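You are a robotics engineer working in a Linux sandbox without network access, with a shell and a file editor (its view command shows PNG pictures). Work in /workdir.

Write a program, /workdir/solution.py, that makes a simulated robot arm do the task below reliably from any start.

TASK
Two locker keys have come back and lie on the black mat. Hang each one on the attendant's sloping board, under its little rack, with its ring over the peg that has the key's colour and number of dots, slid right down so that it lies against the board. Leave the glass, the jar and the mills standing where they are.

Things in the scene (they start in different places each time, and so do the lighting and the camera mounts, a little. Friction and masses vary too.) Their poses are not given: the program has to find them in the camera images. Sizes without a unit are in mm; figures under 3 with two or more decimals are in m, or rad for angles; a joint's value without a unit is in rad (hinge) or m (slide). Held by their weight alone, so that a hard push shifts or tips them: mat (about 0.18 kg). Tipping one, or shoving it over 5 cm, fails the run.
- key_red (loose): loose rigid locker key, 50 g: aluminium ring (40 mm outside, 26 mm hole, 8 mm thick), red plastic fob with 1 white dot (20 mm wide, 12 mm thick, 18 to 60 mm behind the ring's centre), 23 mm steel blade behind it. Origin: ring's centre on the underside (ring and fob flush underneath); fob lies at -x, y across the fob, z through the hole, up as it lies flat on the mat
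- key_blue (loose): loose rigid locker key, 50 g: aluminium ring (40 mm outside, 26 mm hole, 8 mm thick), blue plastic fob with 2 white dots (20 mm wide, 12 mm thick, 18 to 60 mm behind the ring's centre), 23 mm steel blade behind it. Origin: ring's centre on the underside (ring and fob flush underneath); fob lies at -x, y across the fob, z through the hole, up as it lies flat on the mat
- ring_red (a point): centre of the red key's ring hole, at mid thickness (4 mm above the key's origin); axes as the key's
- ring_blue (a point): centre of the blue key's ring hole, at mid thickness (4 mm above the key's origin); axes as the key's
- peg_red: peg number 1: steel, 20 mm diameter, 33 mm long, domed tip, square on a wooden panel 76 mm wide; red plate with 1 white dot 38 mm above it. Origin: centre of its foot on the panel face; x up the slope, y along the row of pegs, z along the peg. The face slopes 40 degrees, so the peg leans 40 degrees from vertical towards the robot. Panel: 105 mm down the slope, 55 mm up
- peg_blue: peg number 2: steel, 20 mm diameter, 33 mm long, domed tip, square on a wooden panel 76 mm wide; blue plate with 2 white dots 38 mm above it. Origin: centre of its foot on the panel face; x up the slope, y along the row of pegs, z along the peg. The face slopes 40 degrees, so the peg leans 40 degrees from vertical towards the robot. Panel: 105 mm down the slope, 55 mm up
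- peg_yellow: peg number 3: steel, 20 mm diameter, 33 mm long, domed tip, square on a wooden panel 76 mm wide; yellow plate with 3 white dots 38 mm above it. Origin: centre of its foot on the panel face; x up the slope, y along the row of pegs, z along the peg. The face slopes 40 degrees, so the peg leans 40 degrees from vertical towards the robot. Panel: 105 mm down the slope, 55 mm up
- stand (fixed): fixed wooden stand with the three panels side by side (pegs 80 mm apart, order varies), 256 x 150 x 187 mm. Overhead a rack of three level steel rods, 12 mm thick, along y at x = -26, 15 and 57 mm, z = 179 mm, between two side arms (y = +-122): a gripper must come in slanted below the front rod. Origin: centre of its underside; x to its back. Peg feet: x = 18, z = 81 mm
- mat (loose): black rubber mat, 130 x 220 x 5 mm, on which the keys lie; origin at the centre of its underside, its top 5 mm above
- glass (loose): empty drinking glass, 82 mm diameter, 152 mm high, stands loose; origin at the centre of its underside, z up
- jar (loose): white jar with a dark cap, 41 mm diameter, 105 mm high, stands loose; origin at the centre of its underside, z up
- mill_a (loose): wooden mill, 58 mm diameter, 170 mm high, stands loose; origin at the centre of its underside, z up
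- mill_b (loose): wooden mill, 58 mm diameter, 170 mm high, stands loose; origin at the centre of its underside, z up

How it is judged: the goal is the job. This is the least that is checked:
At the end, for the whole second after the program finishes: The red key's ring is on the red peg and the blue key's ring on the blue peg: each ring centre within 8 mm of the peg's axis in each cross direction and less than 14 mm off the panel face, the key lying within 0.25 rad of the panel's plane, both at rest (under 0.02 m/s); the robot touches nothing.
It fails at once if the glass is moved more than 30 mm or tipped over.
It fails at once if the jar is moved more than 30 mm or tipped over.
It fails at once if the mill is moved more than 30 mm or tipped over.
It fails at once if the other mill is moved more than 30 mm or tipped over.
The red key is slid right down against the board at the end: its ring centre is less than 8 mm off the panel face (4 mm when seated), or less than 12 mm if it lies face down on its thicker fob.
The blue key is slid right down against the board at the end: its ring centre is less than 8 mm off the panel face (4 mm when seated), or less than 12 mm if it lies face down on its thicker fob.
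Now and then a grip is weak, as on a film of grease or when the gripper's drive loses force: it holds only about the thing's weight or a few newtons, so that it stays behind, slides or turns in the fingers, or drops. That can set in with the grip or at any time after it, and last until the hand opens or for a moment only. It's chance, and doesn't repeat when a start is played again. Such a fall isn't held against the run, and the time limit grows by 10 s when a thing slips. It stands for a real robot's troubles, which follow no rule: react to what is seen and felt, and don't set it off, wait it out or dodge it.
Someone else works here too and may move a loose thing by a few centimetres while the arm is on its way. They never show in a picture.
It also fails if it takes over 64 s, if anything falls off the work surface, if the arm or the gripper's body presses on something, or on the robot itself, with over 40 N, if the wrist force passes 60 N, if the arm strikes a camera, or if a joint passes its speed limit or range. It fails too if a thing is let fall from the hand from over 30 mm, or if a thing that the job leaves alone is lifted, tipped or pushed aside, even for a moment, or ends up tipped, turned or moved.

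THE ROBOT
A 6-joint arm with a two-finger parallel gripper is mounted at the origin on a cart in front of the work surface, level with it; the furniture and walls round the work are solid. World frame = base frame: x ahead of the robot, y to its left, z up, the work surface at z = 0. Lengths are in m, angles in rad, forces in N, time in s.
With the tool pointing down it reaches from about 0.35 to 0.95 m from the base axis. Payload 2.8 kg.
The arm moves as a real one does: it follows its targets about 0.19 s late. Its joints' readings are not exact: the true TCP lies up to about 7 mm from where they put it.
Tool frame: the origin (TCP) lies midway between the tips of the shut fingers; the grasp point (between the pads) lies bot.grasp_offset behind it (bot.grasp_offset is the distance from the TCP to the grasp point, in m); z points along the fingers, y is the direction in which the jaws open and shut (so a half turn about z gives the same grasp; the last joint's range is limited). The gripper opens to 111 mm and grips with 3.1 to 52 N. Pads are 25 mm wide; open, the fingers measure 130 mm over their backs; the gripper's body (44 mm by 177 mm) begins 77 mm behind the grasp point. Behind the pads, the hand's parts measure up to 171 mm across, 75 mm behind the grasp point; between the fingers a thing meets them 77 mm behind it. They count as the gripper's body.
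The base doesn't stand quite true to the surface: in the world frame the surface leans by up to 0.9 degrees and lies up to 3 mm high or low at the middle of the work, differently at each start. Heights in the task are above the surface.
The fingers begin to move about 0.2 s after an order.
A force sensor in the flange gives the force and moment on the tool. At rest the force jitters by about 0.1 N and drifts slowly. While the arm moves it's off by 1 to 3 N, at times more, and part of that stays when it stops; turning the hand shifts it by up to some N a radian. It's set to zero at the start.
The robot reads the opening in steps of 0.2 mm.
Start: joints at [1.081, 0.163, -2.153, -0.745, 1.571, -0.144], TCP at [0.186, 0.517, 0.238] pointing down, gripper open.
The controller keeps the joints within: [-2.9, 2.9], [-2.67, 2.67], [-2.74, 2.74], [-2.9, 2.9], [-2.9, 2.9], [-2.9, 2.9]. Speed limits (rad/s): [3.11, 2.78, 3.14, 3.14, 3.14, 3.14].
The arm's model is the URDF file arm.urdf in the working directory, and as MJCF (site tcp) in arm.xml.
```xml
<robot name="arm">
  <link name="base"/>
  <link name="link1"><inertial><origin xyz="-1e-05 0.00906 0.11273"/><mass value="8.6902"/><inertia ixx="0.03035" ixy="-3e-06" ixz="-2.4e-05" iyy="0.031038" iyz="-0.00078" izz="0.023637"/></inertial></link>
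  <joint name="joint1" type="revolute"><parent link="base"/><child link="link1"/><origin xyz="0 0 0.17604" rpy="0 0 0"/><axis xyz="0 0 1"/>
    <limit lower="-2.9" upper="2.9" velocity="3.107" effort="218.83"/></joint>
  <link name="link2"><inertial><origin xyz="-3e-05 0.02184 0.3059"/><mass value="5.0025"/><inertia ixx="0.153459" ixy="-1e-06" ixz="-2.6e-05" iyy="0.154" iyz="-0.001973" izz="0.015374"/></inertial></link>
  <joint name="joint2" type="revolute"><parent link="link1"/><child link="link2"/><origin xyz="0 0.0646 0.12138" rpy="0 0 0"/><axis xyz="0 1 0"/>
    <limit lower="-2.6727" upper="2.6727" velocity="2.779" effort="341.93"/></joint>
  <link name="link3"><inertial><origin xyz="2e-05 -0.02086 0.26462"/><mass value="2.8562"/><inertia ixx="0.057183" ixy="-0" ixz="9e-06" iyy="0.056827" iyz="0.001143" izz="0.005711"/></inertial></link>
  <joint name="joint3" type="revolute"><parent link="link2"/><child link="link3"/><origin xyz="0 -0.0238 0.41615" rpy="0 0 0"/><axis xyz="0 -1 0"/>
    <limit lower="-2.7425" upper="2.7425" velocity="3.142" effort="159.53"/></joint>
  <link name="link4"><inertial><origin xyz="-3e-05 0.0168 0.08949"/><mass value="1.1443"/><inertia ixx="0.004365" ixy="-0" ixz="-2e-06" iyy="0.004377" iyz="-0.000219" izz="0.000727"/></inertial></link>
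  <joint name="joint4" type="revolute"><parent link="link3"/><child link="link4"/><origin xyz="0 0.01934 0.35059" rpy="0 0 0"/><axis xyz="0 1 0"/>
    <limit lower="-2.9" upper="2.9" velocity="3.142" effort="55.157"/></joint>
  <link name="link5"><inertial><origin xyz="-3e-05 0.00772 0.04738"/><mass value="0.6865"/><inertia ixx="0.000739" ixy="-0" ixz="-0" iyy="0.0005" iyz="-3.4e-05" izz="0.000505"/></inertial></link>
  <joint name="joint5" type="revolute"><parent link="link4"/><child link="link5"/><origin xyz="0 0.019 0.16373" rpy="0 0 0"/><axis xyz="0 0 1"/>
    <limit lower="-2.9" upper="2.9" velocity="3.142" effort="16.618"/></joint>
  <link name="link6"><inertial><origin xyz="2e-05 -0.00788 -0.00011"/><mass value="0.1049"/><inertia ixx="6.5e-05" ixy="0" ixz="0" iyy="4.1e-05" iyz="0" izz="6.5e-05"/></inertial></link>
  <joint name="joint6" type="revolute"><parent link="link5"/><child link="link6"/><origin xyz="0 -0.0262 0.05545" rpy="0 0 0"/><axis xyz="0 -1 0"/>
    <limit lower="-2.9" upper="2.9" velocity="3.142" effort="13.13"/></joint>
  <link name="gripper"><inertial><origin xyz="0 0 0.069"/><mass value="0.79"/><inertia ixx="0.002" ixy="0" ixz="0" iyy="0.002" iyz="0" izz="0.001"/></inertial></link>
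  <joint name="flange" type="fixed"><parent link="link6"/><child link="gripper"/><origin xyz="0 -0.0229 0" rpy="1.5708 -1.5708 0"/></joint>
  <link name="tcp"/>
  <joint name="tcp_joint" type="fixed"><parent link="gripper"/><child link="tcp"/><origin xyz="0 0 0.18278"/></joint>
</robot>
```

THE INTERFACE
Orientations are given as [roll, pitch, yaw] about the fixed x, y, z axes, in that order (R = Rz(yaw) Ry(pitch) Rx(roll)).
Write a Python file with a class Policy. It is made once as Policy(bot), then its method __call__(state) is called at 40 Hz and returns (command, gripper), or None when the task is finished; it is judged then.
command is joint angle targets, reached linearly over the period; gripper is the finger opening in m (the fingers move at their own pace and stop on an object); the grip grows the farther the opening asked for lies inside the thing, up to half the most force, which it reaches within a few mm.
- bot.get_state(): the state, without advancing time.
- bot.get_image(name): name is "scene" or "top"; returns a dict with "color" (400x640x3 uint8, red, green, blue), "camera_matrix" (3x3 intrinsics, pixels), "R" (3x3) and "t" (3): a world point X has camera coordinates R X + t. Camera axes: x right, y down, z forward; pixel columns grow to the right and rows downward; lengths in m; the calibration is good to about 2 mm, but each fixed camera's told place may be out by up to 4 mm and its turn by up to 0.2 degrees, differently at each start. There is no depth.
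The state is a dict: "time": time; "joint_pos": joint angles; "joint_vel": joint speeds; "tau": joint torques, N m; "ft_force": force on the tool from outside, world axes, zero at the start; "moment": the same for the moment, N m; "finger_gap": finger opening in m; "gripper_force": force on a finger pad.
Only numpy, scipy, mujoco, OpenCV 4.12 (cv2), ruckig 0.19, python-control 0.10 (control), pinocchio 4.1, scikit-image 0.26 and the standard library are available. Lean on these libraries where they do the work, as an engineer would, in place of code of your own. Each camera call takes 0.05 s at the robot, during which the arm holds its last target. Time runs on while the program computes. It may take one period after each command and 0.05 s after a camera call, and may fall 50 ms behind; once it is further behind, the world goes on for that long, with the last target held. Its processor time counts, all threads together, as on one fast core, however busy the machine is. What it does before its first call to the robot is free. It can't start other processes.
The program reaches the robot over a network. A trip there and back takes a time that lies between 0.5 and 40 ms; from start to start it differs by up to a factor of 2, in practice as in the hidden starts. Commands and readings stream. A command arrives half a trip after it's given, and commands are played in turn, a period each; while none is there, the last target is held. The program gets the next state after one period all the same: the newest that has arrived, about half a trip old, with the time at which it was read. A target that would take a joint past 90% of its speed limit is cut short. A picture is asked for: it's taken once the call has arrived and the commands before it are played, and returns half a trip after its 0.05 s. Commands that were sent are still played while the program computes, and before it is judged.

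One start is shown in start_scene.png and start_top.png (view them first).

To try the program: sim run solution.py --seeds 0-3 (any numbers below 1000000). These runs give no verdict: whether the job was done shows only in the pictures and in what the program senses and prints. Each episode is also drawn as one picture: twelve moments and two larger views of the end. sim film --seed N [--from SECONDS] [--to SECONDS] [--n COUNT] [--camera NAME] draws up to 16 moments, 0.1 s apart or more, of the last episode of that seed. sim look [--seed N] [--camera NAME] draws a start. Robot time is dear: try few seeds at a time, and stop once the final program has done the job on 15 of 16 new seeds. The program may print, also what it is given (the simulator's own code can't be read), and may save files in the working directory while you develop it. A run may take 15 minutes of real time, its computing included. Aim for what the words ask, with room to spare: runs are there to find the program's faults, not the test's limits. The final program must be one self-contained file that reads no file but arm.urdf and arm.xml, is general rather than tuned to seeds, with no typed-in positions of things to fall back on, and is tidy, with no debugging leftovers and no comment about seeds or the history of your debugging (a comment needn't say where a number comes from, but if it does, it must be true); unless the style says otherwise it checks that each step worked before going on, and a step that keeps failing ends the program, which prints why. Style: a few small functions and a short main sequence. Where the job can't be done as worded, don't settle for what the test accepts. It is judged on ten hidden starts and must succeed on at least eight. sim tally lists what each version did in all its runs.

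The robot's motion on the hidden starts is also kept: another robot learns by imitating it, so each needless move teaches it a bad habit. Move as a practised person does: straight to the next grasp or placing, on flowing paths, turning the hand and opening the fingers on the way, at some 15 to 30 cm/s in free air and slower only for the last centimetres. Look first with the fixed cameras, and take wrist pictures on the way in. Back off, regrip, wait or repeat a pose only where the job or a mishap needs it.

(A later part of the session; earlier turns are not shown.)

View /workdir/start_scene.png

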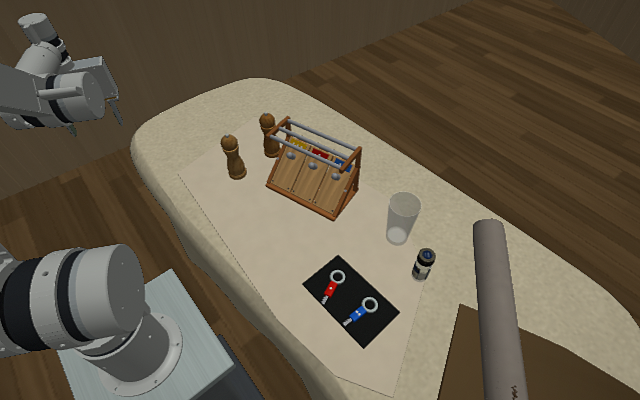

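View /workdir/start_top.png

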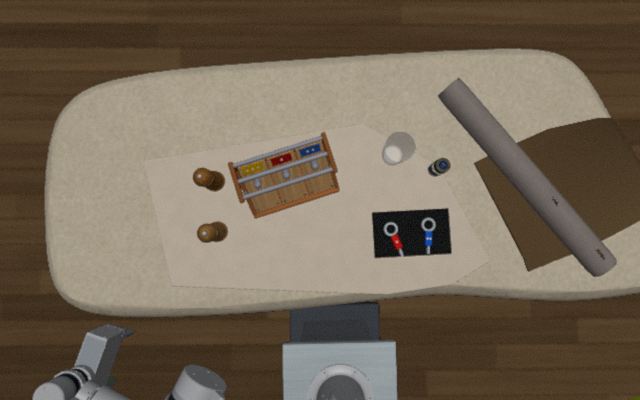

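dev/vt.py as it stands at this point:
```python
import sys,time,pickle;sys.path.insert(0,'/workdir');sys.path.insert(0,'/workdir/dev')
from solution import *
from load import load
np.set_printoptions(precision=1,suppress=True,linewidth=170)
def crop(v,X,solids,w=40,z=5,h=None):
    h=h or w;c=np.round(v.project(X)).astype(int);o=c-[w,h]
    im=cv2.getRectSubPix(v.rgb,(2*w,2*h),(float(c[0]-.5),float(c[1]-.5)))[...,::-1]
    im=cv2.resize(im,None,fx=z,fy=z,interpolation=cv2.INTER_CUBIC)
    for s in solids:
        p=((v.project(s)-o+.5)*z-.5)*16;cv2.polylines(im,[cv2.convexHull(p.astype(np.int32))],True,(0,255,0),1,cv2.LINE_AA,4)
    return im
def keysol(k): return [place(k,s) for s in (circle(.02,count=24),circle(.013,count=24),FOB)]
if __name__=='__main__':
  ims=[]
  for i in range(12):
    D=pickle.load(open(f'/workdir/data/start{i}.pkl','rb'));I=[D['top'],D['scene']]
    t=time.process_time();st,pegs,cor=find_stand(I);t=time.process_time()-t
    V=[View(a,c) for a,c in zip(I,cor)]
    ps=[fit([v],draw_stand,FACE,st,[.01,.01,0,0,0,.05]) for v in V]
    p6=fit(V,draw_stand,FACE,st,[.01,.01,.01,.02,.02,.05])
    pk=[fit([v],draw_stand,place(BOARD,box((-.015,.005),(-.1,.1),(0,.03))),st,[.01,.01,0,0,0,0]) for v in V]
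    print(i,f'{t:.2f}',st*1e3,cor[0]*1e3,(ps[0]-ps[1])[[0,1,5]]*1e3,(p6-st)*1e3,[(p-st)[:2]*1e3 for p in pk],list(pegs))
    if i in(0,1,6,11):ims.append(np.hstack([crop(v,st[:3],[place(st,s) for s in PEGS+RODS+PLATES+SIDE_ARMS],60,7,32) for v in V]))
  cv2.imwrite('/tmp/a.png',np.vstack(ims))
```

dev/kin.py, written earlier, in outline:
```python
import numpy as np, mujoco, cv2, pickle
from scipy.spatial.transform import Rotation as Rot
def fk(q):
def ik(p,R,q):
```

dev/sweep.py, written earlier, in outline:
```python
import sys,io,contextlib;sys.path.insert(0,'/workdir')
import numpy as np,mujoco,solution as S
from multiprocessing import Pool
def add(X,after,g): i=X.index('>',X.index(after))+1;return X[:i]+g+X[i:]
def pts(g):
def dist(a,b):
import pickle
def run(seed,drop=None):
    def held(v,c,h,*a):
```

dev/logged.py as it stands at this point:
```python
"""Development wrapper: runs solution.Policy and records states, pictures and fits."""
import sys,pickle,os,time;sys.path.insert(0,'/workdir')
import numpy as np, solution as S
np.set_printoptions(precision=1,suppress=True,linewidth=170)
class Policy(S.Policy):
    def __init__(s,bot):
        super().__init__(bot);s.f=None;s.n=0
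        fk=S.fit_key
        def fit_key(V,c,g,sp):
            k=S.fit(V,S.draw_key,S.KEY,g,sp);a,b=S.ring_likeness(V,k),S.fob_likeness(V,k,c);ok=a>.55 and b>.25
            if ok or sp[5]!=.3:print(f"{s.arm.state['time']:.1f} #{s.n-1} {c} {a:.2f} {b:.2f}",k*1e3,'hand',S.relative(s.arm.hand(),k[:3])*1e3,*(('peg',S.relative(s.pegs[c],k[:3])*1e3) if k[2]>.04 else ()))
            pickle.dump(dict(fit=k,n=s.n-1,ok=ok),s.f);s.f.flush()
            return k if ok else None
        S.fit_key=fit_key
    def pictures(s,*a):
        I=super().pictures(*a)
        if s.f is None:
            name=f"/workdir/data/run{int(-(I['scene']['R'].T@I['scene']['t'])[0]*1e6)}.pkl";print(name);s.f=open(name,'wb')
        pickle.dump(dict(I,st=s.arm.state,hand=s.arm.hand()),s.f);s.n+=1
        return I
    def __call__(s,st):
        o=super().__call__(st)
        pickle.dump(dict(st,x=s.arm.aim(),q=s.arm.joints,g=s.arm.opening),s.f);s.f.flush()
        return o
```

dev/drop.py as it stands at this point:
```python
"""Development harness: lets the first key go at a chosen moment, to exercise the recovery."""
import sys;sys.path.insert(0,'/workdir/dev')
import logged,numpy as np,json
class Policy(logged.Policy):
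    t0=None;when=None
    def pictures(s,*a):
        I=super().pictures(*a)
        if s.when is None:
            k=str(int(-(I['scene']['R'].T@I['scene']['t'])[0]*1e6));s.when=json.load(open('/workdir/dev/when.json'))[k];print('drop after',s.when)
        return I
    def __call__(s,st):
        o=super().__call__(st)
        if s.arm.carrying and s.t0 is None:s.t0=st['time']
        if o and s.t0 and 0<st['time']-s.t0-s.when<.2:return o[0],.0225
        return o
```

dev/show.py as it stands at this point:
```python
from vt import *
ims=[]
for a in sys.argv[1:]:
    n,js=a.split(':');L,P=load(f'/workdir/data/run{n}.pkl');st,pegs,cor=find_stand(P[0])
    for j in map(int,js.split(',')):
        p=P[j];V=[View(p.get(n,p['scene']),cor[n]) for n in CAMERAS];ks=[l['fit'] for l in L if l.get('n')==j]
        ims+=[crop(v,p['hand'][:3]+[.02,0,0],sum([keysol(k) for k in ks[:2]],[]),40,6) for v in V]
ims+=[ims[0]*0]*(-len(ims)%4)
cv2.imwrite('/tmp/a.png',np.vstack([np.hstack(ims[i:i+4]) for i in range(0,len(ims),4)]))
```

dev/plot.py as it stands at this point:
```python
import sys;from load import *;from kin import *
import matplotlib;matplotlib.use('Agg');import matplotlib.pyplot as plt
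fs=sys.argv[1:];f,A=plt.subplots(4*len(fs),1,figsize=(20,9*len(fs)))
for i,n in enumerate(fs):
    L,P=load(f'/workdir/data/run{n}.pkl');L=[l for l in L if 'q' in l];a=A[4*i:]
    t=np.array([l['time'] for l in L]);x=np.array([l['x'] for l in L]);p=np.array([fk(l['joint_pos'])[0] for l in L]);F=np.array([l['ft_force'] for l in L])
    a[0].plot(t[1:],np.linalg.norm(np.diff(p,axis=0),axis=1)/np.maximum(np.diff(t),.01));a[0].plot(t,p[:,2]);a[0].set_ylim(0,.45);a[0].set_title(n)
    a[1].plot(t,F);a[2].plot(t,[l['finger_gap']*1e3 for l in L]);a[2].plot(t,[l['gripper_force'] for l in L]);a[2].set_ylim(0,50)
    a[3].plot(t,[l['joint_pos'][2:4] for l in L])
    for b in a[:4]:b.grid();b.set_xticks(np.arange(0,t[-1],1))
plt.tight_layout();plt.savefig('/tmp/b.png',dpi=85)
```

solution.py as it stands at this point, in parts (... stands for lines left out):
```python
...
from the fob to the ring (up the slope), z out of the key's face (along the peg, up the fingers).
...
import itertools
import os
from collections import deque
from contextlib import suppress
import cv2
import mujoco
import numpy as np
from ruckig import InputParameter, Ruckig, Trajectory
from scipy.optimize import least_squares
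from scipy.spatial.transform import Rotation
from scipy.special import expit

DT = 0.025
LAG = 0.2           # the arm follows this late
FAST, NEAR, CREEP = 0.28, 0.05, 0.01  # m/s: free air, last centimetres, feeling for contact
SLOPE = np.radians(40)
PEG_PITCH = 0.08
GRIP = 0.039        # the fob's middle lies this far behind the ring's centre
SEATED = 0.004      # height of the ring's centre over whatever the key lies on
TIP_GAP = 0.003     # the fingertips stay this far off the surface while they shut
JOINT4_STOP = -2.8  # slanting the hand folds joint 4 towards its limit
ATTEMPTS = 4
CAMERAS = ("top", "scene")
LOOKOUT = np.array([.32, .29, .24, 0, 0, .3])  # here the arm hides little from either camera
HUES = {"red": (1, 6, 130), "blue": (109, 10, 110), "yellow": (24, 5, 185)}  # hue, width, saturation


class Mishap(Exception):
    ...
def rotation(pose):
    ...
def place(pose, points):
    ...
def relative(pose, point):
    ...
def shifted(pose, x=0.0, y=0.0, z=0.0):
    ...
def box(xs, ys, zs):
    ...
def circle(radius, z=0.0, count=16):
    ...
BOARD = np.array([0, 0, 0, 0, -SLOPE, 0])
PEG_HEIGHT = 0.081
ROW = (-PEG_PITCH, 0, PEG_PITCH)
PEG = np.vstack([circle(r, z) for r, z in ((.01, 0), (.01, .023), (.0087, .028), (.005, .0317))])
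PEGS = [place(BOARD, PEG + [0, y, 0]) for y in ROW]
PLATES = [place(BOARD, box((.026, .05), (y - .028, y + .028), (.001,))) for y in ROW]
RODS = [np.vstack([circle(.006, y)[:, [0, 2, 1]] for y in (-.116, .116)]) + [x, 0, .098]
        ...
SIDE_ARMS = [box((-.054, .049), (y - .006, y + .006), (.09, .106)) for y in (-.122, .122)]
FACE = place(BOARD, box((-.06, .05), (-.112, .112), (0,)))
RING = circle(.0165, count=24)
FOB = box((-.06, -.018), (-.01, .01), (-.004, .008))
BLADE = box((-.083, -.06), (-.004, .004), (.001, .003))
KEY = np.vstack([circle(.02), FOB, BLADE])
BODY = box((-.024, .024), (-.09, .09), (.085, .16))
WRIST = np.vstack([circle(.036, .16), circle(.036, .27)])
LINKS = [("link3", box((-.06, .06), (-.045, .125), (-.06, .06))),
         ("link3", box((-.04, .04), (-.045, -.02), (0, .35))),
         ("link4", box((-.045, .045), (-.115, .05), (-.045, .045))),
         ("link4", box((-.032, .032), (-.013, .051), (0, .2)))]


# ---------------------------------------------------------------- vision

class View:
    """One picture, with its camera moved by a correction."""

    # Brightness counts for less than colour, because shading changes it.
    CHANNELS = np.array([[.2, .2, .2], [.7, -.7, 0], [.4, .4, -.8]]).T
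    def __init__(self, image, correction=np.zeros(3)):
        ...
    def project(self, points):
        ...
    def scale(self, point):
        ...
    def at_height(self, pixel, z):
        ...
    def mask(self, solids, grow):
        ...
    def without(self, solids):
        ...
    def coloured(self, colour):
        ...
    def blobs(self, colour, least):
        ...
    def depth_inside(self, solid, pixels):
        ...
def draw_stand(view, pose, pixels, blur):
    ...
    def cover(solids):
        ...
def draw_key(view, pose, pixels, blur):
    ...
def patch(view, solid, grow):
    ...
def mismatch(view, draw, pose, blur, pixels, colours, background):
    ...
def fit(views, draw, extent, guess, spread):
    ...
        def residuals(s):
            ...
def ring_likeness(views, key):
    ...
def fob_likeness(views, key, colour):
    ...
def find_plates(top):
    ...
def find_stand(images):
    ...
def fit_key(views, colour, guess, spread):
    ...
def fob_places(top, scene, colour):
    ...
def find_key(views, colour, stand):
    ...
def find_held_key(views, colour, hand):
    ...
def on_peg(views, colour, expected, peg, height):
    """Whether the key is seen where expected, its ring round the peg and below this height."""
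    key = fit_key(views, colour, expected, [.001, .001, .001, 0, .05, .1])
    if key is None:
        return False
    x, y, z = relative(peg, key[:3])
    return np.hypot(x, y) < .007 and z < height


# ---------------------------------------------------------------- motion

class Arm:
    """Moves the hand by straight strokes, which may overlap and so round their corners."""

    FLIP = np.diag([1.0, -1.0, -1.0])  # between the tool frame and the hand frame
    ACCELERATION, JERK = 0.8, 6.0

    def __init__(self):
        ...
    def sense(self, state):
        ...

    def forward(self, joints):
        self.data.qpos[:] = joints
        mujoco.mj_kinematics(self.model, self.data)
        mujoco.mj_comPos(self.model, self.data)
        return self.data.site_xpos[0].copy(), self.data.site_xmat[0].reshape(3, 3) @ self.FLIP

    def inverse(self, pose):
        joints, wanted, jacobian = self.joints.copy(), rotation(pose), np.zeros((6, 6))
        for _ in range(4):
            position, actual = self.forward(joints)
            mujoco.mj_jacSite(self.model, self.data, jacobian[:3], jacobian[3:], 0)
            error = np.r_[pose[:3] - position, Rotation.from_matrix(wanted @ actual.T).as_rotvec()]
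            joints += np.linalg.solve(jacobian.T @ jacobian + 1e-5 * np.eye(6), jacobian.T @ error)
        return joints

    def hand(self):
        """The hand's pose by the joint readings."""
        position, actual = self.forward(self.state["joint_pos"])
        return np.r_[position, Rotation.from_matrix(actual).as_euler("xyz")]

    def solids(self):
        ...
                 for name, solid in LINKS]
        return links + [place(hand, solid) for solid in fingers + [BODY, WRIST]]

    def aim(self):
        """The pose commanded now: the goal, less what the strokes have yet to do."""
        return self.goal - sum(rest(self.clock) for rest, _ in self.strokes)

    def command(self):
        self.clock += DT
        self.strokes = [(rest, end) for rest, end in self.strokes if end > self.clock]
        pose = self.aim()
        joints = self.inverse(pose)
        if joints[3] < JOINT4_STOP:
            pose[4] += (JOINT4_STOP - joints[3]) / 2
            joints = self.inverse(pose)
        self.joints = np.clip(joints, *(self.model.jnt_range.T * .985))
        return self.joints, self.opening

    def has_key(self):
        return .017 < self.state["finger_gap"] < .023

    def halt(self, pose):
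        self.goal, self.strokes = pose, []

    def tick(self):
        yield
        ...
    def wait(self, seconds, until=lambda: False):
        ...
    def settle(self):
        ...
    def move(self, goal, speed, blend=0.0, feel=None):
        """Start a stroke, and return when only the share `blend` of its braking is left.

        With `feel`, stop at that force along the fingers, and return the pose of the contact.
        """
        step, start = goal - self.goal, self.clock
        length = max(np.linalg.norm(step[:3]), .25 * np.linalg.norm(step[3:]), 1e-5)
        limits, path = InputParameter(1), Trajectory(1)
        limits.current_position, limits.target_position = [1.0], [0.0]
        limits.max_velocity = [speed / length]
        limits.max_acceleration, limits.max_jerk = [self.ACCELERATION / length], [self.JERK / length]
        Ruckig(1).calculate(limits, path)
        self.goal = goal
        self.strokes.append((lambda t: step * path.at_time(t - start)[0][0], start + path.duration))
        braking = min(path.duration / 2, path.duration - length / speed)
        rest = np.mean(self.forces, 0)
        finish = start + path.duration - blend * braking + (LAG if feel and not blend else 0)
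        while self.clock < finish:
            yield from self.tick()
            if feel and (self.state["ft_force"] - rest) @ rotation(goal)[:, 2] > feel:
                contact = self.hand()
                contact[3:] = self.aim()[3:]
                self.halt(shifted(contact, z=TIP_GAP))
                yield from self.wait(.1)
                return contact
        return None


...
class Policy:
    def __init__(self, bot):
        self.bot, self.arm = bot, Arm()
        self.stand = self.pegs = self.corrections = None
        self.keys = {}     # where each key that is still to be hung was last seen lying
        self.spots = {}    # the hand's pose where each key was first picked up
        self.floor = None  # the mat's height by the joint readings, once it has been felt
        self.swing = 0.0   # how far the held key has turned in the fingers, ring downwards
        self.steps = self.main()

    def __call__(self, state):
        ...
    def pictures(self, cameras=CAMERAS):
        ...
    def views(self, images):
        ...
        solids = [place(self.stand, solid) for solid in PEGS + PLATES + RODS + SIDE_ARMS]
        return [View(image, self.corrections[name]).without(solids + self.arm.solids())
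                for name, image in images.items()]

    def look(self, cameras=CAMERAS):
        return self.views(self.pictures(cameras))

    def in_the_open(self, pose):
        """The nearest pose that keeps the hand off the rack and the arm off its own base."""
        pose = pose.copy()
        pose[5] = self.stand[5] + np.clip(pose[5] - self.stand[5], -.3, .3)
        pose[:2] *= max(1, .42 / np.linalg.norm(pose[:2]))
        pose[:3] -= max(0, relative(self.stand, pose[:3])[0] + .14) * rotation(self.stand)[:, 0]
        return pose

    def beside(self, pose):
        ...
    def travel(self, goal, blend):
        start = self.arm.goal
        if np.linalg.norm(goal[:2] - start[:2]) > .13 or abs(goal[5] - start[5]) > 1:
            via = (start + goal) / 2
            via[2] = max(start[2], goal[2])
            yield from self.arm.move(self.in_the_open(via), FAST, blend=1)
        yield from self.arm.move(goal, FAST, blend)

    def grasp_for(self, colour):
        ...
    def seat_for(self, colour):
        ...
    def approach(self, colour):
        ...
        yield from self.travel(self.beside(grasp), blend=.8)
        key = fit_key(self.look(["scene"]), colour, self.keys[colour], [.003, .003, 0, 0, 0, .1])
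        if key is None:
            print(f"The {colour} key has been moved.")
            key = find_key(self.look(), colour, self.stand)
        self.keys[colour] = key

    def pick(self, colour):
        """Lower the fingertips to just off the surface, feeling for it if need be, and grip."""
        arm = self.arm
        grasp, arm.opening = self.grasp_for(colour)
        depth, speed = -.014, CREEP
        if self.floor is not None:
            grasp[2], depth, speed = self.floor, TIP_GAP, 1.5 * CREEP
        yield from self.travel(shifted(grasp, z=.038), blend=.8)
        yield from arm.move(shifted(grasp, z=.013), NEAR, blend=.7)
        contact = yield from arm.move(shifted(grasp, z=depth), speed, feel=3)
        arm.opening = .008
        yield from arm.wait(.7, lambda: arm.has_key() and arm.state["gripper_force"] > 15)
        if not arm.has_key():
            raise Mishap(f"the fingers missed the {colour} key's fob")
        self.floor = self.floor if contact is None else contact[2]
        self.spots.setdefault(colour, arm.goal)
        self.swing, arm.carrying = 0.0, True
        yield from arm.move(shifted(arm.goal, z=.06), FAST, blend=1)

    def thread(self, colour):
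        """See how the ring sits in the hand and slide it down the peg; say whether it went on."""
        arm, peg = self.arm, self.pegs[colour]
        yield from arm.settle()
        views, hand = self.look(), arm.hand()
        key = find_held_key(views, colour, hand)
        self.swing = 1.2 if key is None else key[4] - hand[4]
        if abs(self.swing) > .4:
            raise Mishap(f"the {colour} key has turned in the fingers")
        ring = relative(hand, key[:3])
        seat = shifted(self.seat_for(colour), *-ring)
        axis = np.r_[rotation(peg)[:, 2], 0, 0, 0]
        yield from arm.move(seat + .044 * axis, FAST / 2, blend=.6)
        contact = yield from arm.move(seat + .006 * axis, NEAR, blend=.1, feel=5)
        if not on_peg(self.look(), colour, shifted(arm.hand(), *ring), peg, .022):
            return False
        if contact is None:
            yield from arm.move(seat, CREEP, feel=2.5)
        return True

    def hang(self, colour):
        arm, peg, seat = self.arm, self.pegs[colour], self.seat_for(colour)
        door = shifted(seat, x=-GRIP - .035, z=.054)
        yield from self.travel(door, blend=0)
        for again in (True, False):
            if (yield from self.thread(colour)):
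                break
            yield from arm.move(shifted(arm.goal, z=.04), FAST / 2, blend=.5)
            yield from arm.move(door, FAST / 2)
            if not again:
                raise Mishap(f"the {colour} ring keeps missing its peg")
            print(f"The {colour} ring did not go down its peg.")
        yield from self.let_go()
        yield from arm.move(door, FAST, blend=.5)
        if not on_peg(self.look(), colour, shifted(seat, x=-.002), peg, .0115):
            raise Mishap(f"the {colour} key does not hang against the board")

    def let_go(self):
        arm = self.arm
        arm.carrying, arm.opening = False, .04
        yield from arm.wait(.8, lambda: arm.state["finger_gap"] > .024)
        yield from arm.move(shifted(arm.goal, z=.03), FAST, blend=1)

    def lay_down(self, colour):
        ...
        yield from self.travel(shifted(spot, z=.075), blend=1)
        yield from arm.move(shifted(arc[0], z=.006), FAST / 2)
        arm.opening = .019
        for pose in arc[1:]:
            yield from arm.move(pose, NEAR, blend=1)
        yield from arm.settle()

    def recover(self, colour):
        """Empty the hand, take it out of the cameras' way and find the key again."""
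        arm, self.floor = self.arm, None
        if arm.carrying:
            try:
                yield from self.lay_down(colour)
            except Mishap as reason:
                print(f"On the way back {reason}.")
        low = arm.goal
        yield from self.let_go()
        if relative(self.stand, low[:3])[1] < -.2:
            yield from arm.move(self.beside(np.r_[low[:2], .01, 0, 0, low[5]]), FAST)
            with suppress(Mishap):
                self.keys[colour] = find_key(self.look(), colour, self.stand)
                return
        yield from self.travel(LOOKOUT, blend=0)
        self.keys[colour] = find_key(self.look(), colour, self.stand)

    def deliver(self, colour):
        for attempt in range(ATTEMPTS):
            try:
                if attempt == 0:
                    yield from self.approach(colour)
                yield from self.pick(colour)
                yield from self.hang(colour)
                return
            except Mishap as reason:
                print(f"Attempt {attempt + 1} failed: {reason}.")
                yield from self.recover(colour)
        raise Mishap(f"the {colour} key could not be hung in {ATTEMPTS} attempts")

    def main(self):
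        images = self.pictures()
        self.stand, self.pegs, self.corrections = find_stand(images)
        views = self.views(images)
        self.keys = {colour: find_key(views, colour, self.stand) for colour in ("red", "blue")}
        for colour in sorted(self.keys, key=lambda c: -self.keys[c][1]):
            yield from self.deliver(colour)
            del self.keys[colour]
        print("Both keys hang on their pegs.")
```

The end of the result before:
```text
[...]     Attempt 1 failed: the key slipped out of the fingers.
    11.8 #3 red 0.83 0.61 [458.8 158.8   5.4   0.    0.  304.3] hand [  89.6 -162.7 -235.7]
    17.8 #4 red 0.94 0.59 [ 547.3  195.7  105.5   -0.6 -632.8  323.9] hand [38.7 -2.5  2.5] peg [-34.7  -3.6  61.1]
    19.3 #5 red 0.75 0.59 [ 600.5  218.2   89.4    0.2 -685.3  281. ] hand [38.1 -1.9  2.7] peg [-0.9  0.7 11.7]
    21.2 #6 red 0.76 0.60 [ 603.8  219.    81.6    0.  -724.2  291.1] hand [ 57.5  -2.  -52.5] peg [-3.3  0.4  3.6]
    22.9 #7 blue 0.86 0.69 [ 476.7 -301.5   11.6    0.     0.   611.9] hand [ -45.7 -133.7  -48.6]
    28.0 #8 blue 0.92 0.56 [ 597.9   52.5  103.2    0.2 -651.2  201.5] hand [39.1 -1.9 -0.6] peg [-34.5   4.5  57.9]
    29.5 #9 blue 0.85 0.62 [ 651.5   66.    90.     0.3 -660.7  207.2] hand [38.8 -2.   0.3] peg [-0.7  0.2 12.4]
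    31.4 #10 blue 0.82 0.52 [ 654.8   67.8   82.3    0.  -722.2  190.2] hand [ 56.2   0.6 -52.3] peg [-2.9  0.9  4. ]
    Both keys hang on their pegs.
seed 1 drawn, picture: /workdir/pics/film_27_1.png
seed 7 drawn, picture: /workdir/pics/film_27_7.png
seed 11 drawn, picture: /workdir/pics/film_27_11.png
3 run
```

```bash
cd /workdir/dev; cat > thr.py <<'E'
from vt import *
import kin,glob
import matplotlib;matplotlib.use('Agg');import matplotlib.pyplot as plt
fs=sys.argv[1:] ;f,A=plt.subplots(3,1,figsize=(16,13))
for n in fs:
    L,P=load(f'/workdir/data/run{n}.pkl');st,pegs,cor=find_stand(P[0]);S=[l for l in L if 'q' in l];arm=Arm()
    t=np.array([l['time'] for l in S]);F=np.array([l['ft_force'] for l in S]);Fn=np.linalg.norm(F-np.median(F,0),axis=1)
    print(n,[(round(t[i],1),int(Fn[i])) for i in range(1,len(t)-1) if Fn[i]>12 and Fn[i]==Fn[max(0,i-30):i+30].max()])
    for l in L:
        if 'fit' in l and l['ok'] and l['fit'][2]>.095:
            c=min(pegs,key=lambda c:np.linalg.norm(pegs[c][:3]-l['fit'][:3]))
            if relative(pegs[c],l['fit'][:3])[0]>-.02:continue
            ring=relative(P[l['n']]['hand'],l['fit'][:3]);t0=P[l['n']]['st']['time'];o=[]
            for s in S:
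                if t0<s['time']<t0+2.6:arm.sense(s);o.append([*relative(pegs[c],place(arm.hand(),ring))*1e3,np.linalg.norm(s['ft_force']-P[l['n']]['st']['ft_force'])])
            o=np.array(o);o=o[:o[:,2].argmin()]
            for a,j in zip(A,(0,1,3)):a.plot(o[:,2],o[:,j],'.-',label=f'{n} {t0:.0f}')
for a,y in zip(A,((-8,5),(-5,5),(0,30))):a.set_ylim(*y);a.set_xlim(62,0);a.grid()
A[2].legend();plt.tight_layout();plt.savefig('/tmp/b.png',dpi=90)
E
python thr.py 119202 120427 164144 142241 126267 131606
python - <<'E'
from vt import *
import kin
np.set_printoptions(precision=2)
L,P=load('/workdir/data/run164144.pkl');S=[l for l in L if 'q' in l];i=np.argmax([np.linalg.norm(l['ft_force']) for l in S])
for l in S[i-9:i+12]:print(f"{l['time']:.3f}",l['x'][2]*1e3,kin.fk(l['joint_pos'])[0]*1e3,l['ft_force'])
E
```

View /tmp/b.png

```text
119202 [(np.float64(5.5), 31), (np.float64(13.8), 43), (np.float64(28.3), 33), (np.float64(33.6), 18)]
120427 [(np.float64(6.4), 25), (np.float64(15.7), 37), (np.float64(24.6), 39)]
164144 [(np.float64(5.8), 28), (np.float64(15.3), 54), (np.float64(20.0), 31), (np.float64(24.8), 37)]
142241 [(np.float64(5.8), 31)]
126267 [(np.float64(6.1), 40), (np.float64(11.2), 24)]
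131606 [(np.float64(6.0), 32), (np.float64(11.9), 28), (np.float64(26.7), 18)]
15.067 2.29464049592569 [421.55 147.26   4.51] [-2.79 -0.36  0.45]
15.092 2.044640495925688 [421.54 147.26   4.26] [-2.79 -0.76  0.58]
15.117 1.7946404959256843 [421.55 147.26   4.  ] [-3.21 -0.54  0.33]
15.142 1.5446404959256805 [421.54 147.26   3.75] [-2.78 -0.74  0.48]
15.167 1.2946404959256788 [421.54 147.26   3.5 ] [-3.05 -0.64  0.31]
15.192 1.0446404959256714 [421.54 147.26   3.25] [-2.98 -0.74  0.14]
15.217 6.126462612059761 [421.59 147.27   3.13] [-10.49  -2.07  15.07]
15.242 6.126462612059761 [421.63 147.27   3.09] [-19.09  -3.82  24.96]
15.267 6.126462612059761 [421.66 147.28   3.04] [-27.7   -5.4   36.36]
15.292 6.126462612059761 [421.68 147.28   3.01] [-32.86  -6.77  44.29]
15.317 6.126462612059761 [421.68 147.28   3.01] [-32.85  -6.49  43.25]
15.342 6.126462612059761 [421.68 147.29   3.01] [-32.88  -6.66  43.36]
15.367 6.126462612059761 [421.68 147.28   3.01] [-32.79  -6.83  42.07]
15.392 6.126462612059761 [421.75 147.3    3.08] [-23.48  -4.91  23.79]
15.417 6.126462612059761 [422.13 147.34   3.3 ] [-1.66 -0.65  0.94]
15.442 6.126462612059761 [422.23 147.37   3.5 ] [-2.52 -0.39  0.73]
15.467 6.126462612059761 [422.24 147.37   3.62] [-2.99 -0.59 -0.02]
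15.492 6.126462612059761 [422.23 147.36   3.7 ] [-2.47 -0.66  0.22]
15.517 6.126462612059761 [422.13 147.35   3.72] [-2.57 -0.37  0.02]
15.542 6.126462612059761 [422.01 147.33   3.76] [-2.84 -0.49 -0.15]
15.567 6.126462612059761 [421.96 147.32   3.86] [-2.89 -0.49 -0.34]
```

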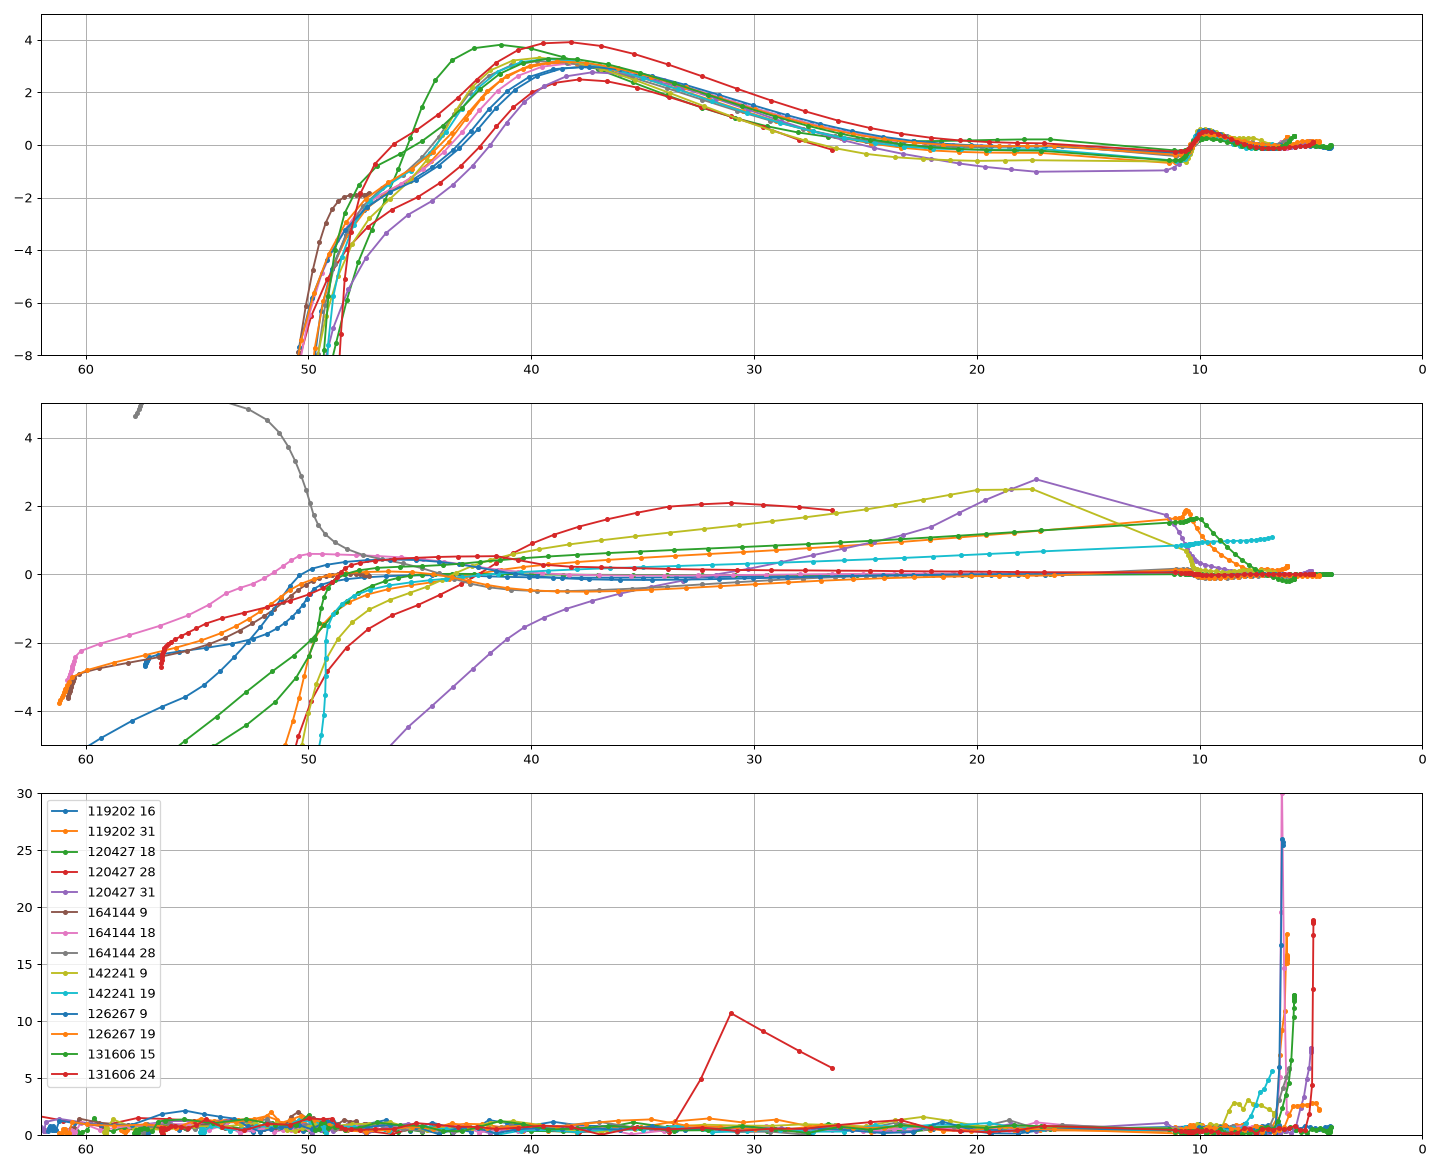

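```bash
cd /workdir; python - <<'E'
s=open('/workdir/solution.py').read()
def rep(a,b):
    global s
    assert a in s,a
    s=s.replace(a,b)
rep("0.28, 0.05, 0.01 ","0.28, 0.05, 0.007 ")
rep("JOINT4_STOP = -2.8  # slanting the hand folds joint 4 towards its limit\n","")
rep("(v > 55)","(v > 50)")
rep('''    ACCELERATION, JERK = 0.8, 6.0
''','''    ACCELERATION, JERK = 0.8, 6.0
    ELBOW_STOP, WRIST_STOP = -2.65, -2.8  # how far joints 3 and 4 may fold
''')
a=s.index("    def inverse(");b=s.index("    def hand(self)")
s=s[:a]+'''    def inverse(self, position, axes):
        joints, jacobian = self.joints.copy(), np.zeros((6, 6))
        for _ in range(4):
            here, actual = self.forward(joints)
            mujoco.mj_jacSite(self.model, self.data, jacobian[:3], jacobian[3:], 0)
            error = np.r_[position - here, Rotation.from_matrix(axes @ actual.T).as_rotvec()]
            joints += np.linalg.solve(jacobian.T @ jacobian + 1e-5 * np.eye(6), jacobian.T @ error)
        return joints

'''+s[b:]
a=s.index("    def command(");b=s.index("    def has_key")
s=s[:a]+'''    def command(self):
        """The next joint targets. Close to the base the hand gives up slant to spare the joints."""
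        self.clock += DT
        self.strokes = [(rest, end) for rest, end in self.strokes if end > self.clock]
        pose = self.aim()
        joints = self.inverse(pose[:3], rotation(pose))
        relief = max(1.5 * (self.ELBOW_STOP - joints[2]), .5 * (self.WRIST_STOP - joints[3]))
        if relief > 0:
            tilt = Rotation.from_rotvec(relief * self.data.xaxis[1]).as_matrix()
            joints = self.inverse(pose[:3], tilt @ rotation(pose))
        self.joints = np.clip(joints, *(.985 * self.model.jnt_range.T))
        return self.joints, self.opening

'''+s[b:]
rep('''        yield from arm.move(seat + .044 * axis, FAST / 2, blend=.6)
        contact = yield from arm.move(seat + .006 * axis, NEAR, blend=.1, feel=5)''','''        mouth = seat + .044 * axis
        # Joint friction carries the hand a little past this corner, so aim short of it.
        yield from arm.move(mouth + .07 * (arm.goal - mouth), FAST / 2, blend=.6)
        contact = yield from arm.move(seat + .006 * axis, NEAR, blend=.1, feel=10)''')
rep('''        depth, speed = -.014, CREEP
        if self.floor is not None:
            grasp[2], depth, speed = self.floor, TIP_GAP, 1.5 * CREEP
        yield from self.travel(shifted(grasp, z=.038), blend=.8)
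        yield from arm.move(shifted(grasp, z=.013), NEAR, blend=.7)
        contact = yield from arm.move(shifted(grasp, z=depth), speed, feel=3)
''','''        if hits_rack(grasp, self.stand):
            raise Mishap(f"the {colour} key lies where the hand would hit the rack")
        depth, speed = -.014, CREEP
        if floor is not None:
            grasp[2], depth, speed = floor, TIP_GAP, 2 * CREEP
        yield from self.travel(shifted(grasp, z=.038), blend=.8)
        yield from arm.move(shifted(grasp, z=.012), NEAR, blend=.7)
        contact = yield from arm.move(shifted(grasp, z=depth), speed, feel=3)
''')
rep("def pick(self, colour):","def pick(self, colour, floor):")
rep('''feeling for it if need be, and grip."""''','''grip and lift.

        Returns the surface's height, which is felt for unless `floor` gives it.
        """''')
rep("        self.floor = self.floor if contact is None else contact[2]\n","")
rep('''        yield from arm.move(shifted(arm.goal, z=.06), FAST, blend=1)
''','''        yield from arm.move(shifted(arm.goal, z=.06), FAST, blend=1)
        return floor if contact is None else contact[2]
''')
rep('''# ---------------------------------------------------------------- vision''','''def hits_rack(hand, stand):
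    """Whether the hand's body would meet the rack on its way down to this pose."""
    x, y, z = relative(hand, place(stand, RACK)).T
    return ((abs(x) < .032) & (abs(y) < .098) & (z > .08)).any()


# ---------------------------------------------------------------- vision''')
rep("FACE = ","RACK = box(np.linspace(-.054, .049, 5), np.linspace(-.128, .128, 15), (.098,))\nFACE = ")
rep("        arm, peg, seat = self.arm, self.pegs[colour], self.seat_for(colour)\n        door = shifted(seat,","        arm = self.arm\n        door = shifted(self.seat_for(colour),")
rep('''        if not on_peg(self.look(), colour, shifted(seat, x=-.002), peg, .0115):
            raise Mishap(f"the {colour} key does not hang against the board")
''','''        if not self.hangs(self.look(), colour):
            raise Mishap(f"the {colour} key does not hang against the board")

    def hangs(self, views, colour):
        expected = shifted(self.seat_for(colour), x=-.002)
        return on_peg(views, colour, expected, self.pegs[colour], .0115)
''')
a=s.index("    def recover(");b=s.index("    def main(")
s=s[:a]+'''    def recover(self, colour):
        """Empty the hand and find the key again; None if it has landed on its peg."""
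        arm = self.arm
        if arm.carrying:
            try:
                yield from self.lay_down(colour)
            except Mishap as reason:
                print(f"On the way back {reason}.")
        below = np.r_[arm.goal[:2], .01, 0, 0, arm.goal[5]]
        yield from self.let_go()
        if relative(self.stand, below[:3])[1] < -.2:
            yield from arm.move(self.beside(below), FAST)
            with suppress(Mishap):
                return find_key(self.look(), colour, self.stand)
        elif self.hangs(self.look(), colour):
            return None
        yield from arm.move(self.in_the_open(arm.goal + [0, 0, .06, 0, 0, 0]), FAST, blend=1)
        yield from self.travel(LOOKOUT, blend=0)
        views = self.look()
        return None if self.hangs(views, colour) else find_key(views, colour, self.stand)

    def deliver(self, colour):
        for attempt in range(ATTEMPTS):
            try:
                if attempt == 0:
                    yield from self.approach(colour)
                    self.mat_height = yield from self.pick(colour, self.mat_height)
                else:
                    yield from self.pick(colour, None)
                yield from self.hang(colour)
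                return
            except Mishap as reason:
                print(f"Attempt {attempt + 1} failed: {reason}.")
            self.keys[colour] = yield from self.recover(colour)
            if self.keys[colour] is None:
                return
        raise Mishap(f"the {colour} key could not be hung in {ATTEMPTS} attempts")

'''+s[b:]
rep("        self.floor = None  # the mat's height by the joint readings, once it has been felt\n","        self.mat_height = None  # by the joint readings, once it has been felt\n")
open('/workdir/solution.py','w').write(s)
E
cd dev; cat > sweep2.py <<'E'
from sweep import *
import sweep
def run2(seed):
    r=np.random.default_rng(seed+999);th=S.Policy.thread;rec=S.Policy.recover;done=[]
    def thread(s,c):
        ok=yield from th(s,c)
        if not done: done.append(1);s.arm.carrying=False;raise S.Mishap('x')
        return ok
    def recover(s,c):
        s.hangs=lambda v,c:False
        yield from rec(s,c);s.hangs=lambda v,c:True
        y=S.relative(s.stand,s.pegs[c][:3])[1]
        k=S.shifted(s.stand,x=r.uniform(-.2,-.135),y=y+r.normal()*.025,z=-.072);k[5]+=r.normal()*.4 if seed%2 else r.uniform(-3,3)
        return S.shifted(k,x=.039) if S.relative(s.stand,S.shifted(k,x=.059)[:3])[0]<-.093 else k
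    S.Policy.thread=thread;S.Policy.recover=recover
    try:return run(seed)
    finally:S.Policy.thread=th;S.Policy.recover=rec
if __name__=='__main__':
    with Pool(4) as p:report(p.map(run,range(80)));report(p.map(run2,range(120)))
E
OMP_NUM_THREADS=1 python sweep2.py
```

```text
rack [(41, 22, 11.275), (66, 22, 11.025), (64, 22, 10.475), (23, 22, 19.075), (59, 22, 19.425)] median 31 hits 0 / 80
board [(64, 44, 11.275), (23, 44, 19.875), (59, 44, 20.225), (12, 44, 10.775), (41, 44, 10.975)] median 51 hits 0 / 80
self [(3, 47, 12.075), (34, 51, 12.175), (53, 51, 12.125), (29, 53, 12.025), (44, 56, 11.975)] median 77 hits 0 / 80
table [(63, 49, 11.025), (54, 49, 10.925), (12, 49, 10.775), (66, 49, 10.725), (64, 49, 11.275)] median 49 hits 0 / 80
mills [(12, 14, 8.775), (63, 16, 9.075), (55, 17, 11.075), (41, 20, 10.425), (78, 23, 18.175)] median 65 hits 0 / 80
things [(79, 16, 19.225), (56, 21, 10.175), (10, 24, 20.225), (17, 30, 10.425), (14, 38, 10.525)] median 82 hits 0 / 80
[-0.773 -0.146 -2.692 -2.834  1.521 -1.429] [ 1.081  1.302 -2.03  -0.745  1.882  0.269] 2.3900520332723056 21.475
visible door/seat x top/scene [1.    0.792 1.    0.871 1.    1.   ]
rack [(68, -6, 21.025), (114, -5, 19.875), (80, -4, 20.875), (18, -4, 20.925), (30, 0, 20.425)] median 30 hits 6 / 120
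board [(108, 37, 19.275), (78, 39, 19.725), (62, 40, 18.425), (2, 41, 18.975), (41, 44, 22.525)] median 51 hits 0 / 120
self [(3, 47, 23.525), (85, 49, 11.525), (29, 50, 11.625), (111, 51, 11.725), (34, 51, 26.375)] median 67 hits 0 / 120
table [(54, 49, 24.425), (63, 49, 11.025), (12, 49, 23.875), (66, 49, 26.725), (82, 49, 22.875)] median 49 hits 0 / 120
mills [(63, -22, 18.325), (66, -21, 17.275), (105, -20, 18.375), (12, -14, 20.175), (98, 1, 19.675)] median 59 hits 6 / 120
things [(56, -3, 19.175), (79, 16, 30.925), (10, 24, 34.975), (117, 27, 22.875), (17, 30, 10.425)] median 80 hits 1 / 120
[-0.773 -0.268 -2.7   -2.834  1.312 -2.806] [ 1.081  1.302 -2.019 -0.451  1.896  2.837] 4.370385007467068 36.7
visible door/seat x top/scene [1.    0.792 1.    0.792 1.    1.   ]
```

```bash
cd /workdir; python - <<'E'
s=open('/workdir/solution.py').read()
def rep(a,b):
    global s
    assert a in s,a
    s=s.replace(a,b)
rep(".25 * np.linalg.norm(step[3:])","np.linalg.norm(step[3:] * [.35, .35, .2])")
rep("def in_the_open(self, pose):","def in_the_open(self, pose, setback=.14):")
rep("pose[:3])[0] + .14) * rotation(self.stand)[:, 0]","pose[:3])[0] + setback) * rotation(self.stand)[:, 0]")
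rep('''        if np.linalg.norm(goal[:2] - start[:2]) > .13 or abs(goal[5] - start[5]) > 1:
''','''        turning = abs(goal[5] - start[5]) > 1.3
        if turning or np.linalg.norm(goal[:2] - start[:2]) > .13:
''')
rep("self.in_the_open(via), FAST","self.in_the_open(via, .19 if turning else .14), FAST")
open('/workdir/solution.py','w').write(s)
E
cd dev; OMP_NUM_THREADS=1 python sweep2.py
cd ..; cat > dev/mishap.py <<'E'
"""Development harness: a wrong first sighting (as if the key had been moved), and a key held askew."""
import sys;sys.path.insert(0,'/workdir/dev')
import logged,numpy as np,solution as S
class Policy(logged.Policy):
    napp=0
    def approach(s,c):
        s.napp+=1
        if s.napp==1: s.keys[c]=s.keys[c]+[.02,-.025,0,0,0,.3]
        yield from super().approach(c)
    def pick(s,c,floor):
        if s.napp==2:
            s.napp+=1;g=s.grasp_for
            s.grasp_for=lambda c:(g(c)[0]+[0,0,0,0,-.55,0],.044)
            h=yield from super().pick(c,None);del s.grasp_for;s.spots[c]=s.spots[c]*[1,1,1,1,0,1];return h
        return (yield from super().pick(c,floor))
E
sim run dev/mishap.py --seeds 4; echo '{"144":0}' >/dev/null; echo '{"129745":1.35,"133684":3.15}' > dev/when.json; sim run dev/drop.py --seeds 3,10
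```

```text
rack [(41, 22, 11.275), (66, 22, 11.025), (64, 22, 10.425), (37, 22, 19.075), (23, 22, 19.075)] median 31 hits 0 / 80
board [(64, 44, 11.225), (23, 44, 19.875), (37, 44, 19.875), (59, 44, 20.275), (12, 44, 10.775)] median 51 hits 0 / 80
self [(3, 47, 12.075), (34, 51, 12.175), (53, 51, 12.125), (29, 53, 12.025), (44, 56, 11.975)] median 77 hits 0 / 80
table [(63, 49, 11.025), (54, 49, 10.925), (12, 49, 10.775), (66, 49, 10.725), (64, 49, 11.225)] median 49 hits 0 / 80
mills [(12, 14, 8.775), (63, 16, 9.075), (55, 17, 11.075), (41, 20, 10.425), (78, 23, 18.175)] median 65 hits 0 / 80
things [(79, 16, 19.225), (56, 21, 10.275), (10, 24, 20.225), (17, 30, 10.475), (14, 38, 10.625)] median 82 hits 0 / 80
[-0.773 -0.146 -2.692 -2.834  1.521 -1.429] [ 1.081  1.302 -2.03  -0.745  1.882  0.269] 2.3900520332723056 21.475
visible door/seat x top/scene [1.    0.792 1.    0.871 1.    1.   ]
rack [(114, 1, 19.475), (76, 8, 19.525), (80, 10, 20.175), (68, 11, 20.225), (18, 12, 20.275)] median 31 hits 1 / 120
board [(108, 37, 18.925), (78, 39, 19.525), (62, 40, 18.525), (2, 41, 18.725), (41, 44, 22.725)] median 51 hits 0 / 120
self [(34, 46, 21.125), (3, 47, 23.775), (85, 49, 11.575), (29, 50, 11.625), (111, 51, 11.725)] median 67 hits 0 / 120
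table [(54, 49, 24.375), (63, 49, 22.575), (12, 49, 23.475), (66, 49, 25.925), (82, 49, 22.825)] median 49 hits 0 / 120
mills [(63, -22, 18.425), (66, -22, 20.725), (105, -20, 18.475), (98, -13, 19.875), (12, -10, 19.475)] median 59 hits 7 / 120
things [(56, -3, 19.225), (79, 16, 31.075), (10, 24, 34.175), (117, 27, 23.125), (17, 30, 22.875)] median 80 hits 1 / 120
[-0.773 -0.268 -2.701 -2.834  1.307 -2.806] [ 1.081  1.302 -2.019 -0.451  1.896  2.837] 4.370385007467068 35.9
visible door/seat x top/scene [1.    0.792 1.    0.792 1.    1.   ]
seed 4: ran (33.73 s, 0.69 s of it while the program computed)
  peaks (forces smoothed over 0.04 s; joint_speed as a share of its limit): {'wrist_N': 22.59, 'joint_speed': 0.48}
  printed:
    /workdir/data/run156924.pkl
    0.1 #0 red 0.88 0.73 [ 520.2 -187.9    9.7    0.     0.    28.4] hand [-549.7 -553.2 -228.8]
    0.1 #0 blue 0.89 0.71 [ 513.7 -301.4    9.9    0.     0.  -176.7] hand [-658.6 -585.5 -228.9]
    3.4 #1 red 0.02 0.00 [ 530.1 -205.1    9.7    0.     0.   361.9] hand [  39.8 -136.1  -84.6]
    The red key has been moved.
    3.5 #2 red 0.89 0.72 [ 520.5 -188.    10.1    0.     0.    43.3] hand [ 34.6 -94.7 -70.3]
    8.9 #3 red 0.88 0.61 [ 606.9  169.3  100.5    0.3 -488.5  165.8] hand [37.8 -2.  -3. ] peg [-34.  -16.8  54. ]
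    10.5 #4 red 0.78 0.56 [ 660.   184.7   89.2   -0.3 -662.    87.6] hand [37.5 -0.4 -2.7] peg [-1.4  2.  11.9]
    12.3 #5 red 0.74 0.57 [ 662.1  182.6   82.1    0.  -755.2  135.3] hand [ 54.3   0.8 -52.8] peg [-4.3  0.1  5. ]
    13.9 #6 blue 0.88 0.70 [ 515.1 -302.     9.9    0.     0.  -178.9] hand [  50.9 -155.1  -60.8]
    18.6 #7 blue 0.85 0.69 [ 611.4   23.8   76.3    0.4 -145.   -66.2] hand [ 35.5  -0.5 -31.8] peg [-38.8  -1.6  26.5]
    Attempt 1 failed: the blue key has turned in the fingers.
    23.2 #8 blue 0.84 0.69 [ 511.8 -304.3   10.9    0.     0.  -156.5] hand [ 79.4 -72.4 -53.1]
    28.6 #9 blue 0.92 0.60 [ 593.7   23.9  106.2    0.2 -653.3  -66. ] hand [40.1 -1.7  2.3] peg [-33.2  -2.7  60.8]
    30.2 #10 blue 0.74 0.63 [ 649.    22.8   89.3    0.  -719.3  -59.4] hand [38.9 -1.9  3.1] peg [-1.7 -0.2 12.2]
    32.4 #11 blue 0.75 0.54 [ 653.2   21.9   82.5    0.  -718.7  -94.3] hand [ 58.5  -4.5 -52.1] peg [-2.8 -0.8  4.3]
    Both keys hang on their pegs.
seed 4 drawn, picture: /workdir/pics/film_28_4.png
1 run
seed 3: stopped at 22.23 s: the force at the wrist passed 60 N (22.23 s, 0.47 s of it while the program computed)
  peaks (forces smoothed over 0.04 s; joint_speed as a share of its limit): {'wrist_N': 60.16, 'joint_speed': 0.89}
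  printed:
    /workdir/data/run129745.pkl
    drop after 1.35
    0.1 #0 red 0.91 0.75 [ 516.1 -172.9   11.1    0.     0.   446. ] hand [-536.9 -544.2 -227.5]
    0.1 #0 blue 0.95 0.67 [ 495.7 -278.1   11.4    0.     0.  -759.7] hand [-642.8 -560.8 -227.4]
    3.2 #1 red 0.84 0.67 [ 516.1 -172.7   11.1    0.     0.   448.5] hand [  14.7 -150.7  -87.4]
    Attempt 1 failed: the key slipped out of the fingers.
    10.3 #2 red 0.00 0.00 [ 609.4   -0.4   82.8    0.  -703.2  108.8] hand [ 77.8  -2.5 -57.2] peg [-2.   0.5  4. ]
    12.6 #3 red 0.00 0.00 [ 609.3   -0.2   82.8    0.  -698.8  119.3] hand [ 190.4 -356.  -160.4] peg [-2.1  0.7  4.1]
    12.6 #3 red 0.61 0.66 [507.7   5.2   7.4   0.    0.  265.9] hand [  93.8 -321.5 -234.6]
    20.5 #4 red 0.92 0.55 [ 542.8  -13.   115.6   18.8 -618.2   87.4] hand [40.5 -4.9 16. ] peg [-32.9  -1.3  72.7]
    22.1 #5 red 0.77 0.39 [ 605.7   -2.1   89.5   -3.4 -690.8  119.6] hand [39.3 -5.4 14.3] peg [-0.7 -0.6 11.7]
seed 10: stopped at 9.76 s: the force at the wrist passed 60 N (9.76 s, 0.33 s of it while the program computed)
  peaks (forces smoothed over 0.04 s; joint_speed as a share of its limit): {'wrist_N': 61.08, 'joint_speed': 0.46}
  printed:
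    /workdir/data/run133684.pkl
    drop after 3.15
    0.1 #0 red 0.91 0.71 [ 474.7 -254.7    6.5    0.     0.  -180.9] hand [-627.9 -533.1 -232.2]
    0.1 #0 blue 0.91 0.64 [ 467.3 -138.7    8.2    0.     0.   318.8] hand [-521.3 -486.8 -230.4]
    3.0 #1 blue 0.84 0.56 [ 467.  -138.5    8.2    0.     0.   314.8] hand [  34.2 -146.2  -85.3]
    8.2 #2 blue 0.95 0.53 [ 602.4   -1.2  102.     0.2 -702.1  -37.5] hand [38.1 -1.3 -1.5] peg [-35.3  -2.1  57.1]
seed 3 drawn, picture: /workdir/pics/film_30_3.png
seed 10 drawn, picture: /workdir/pics/film_30_10.png
2 run
```

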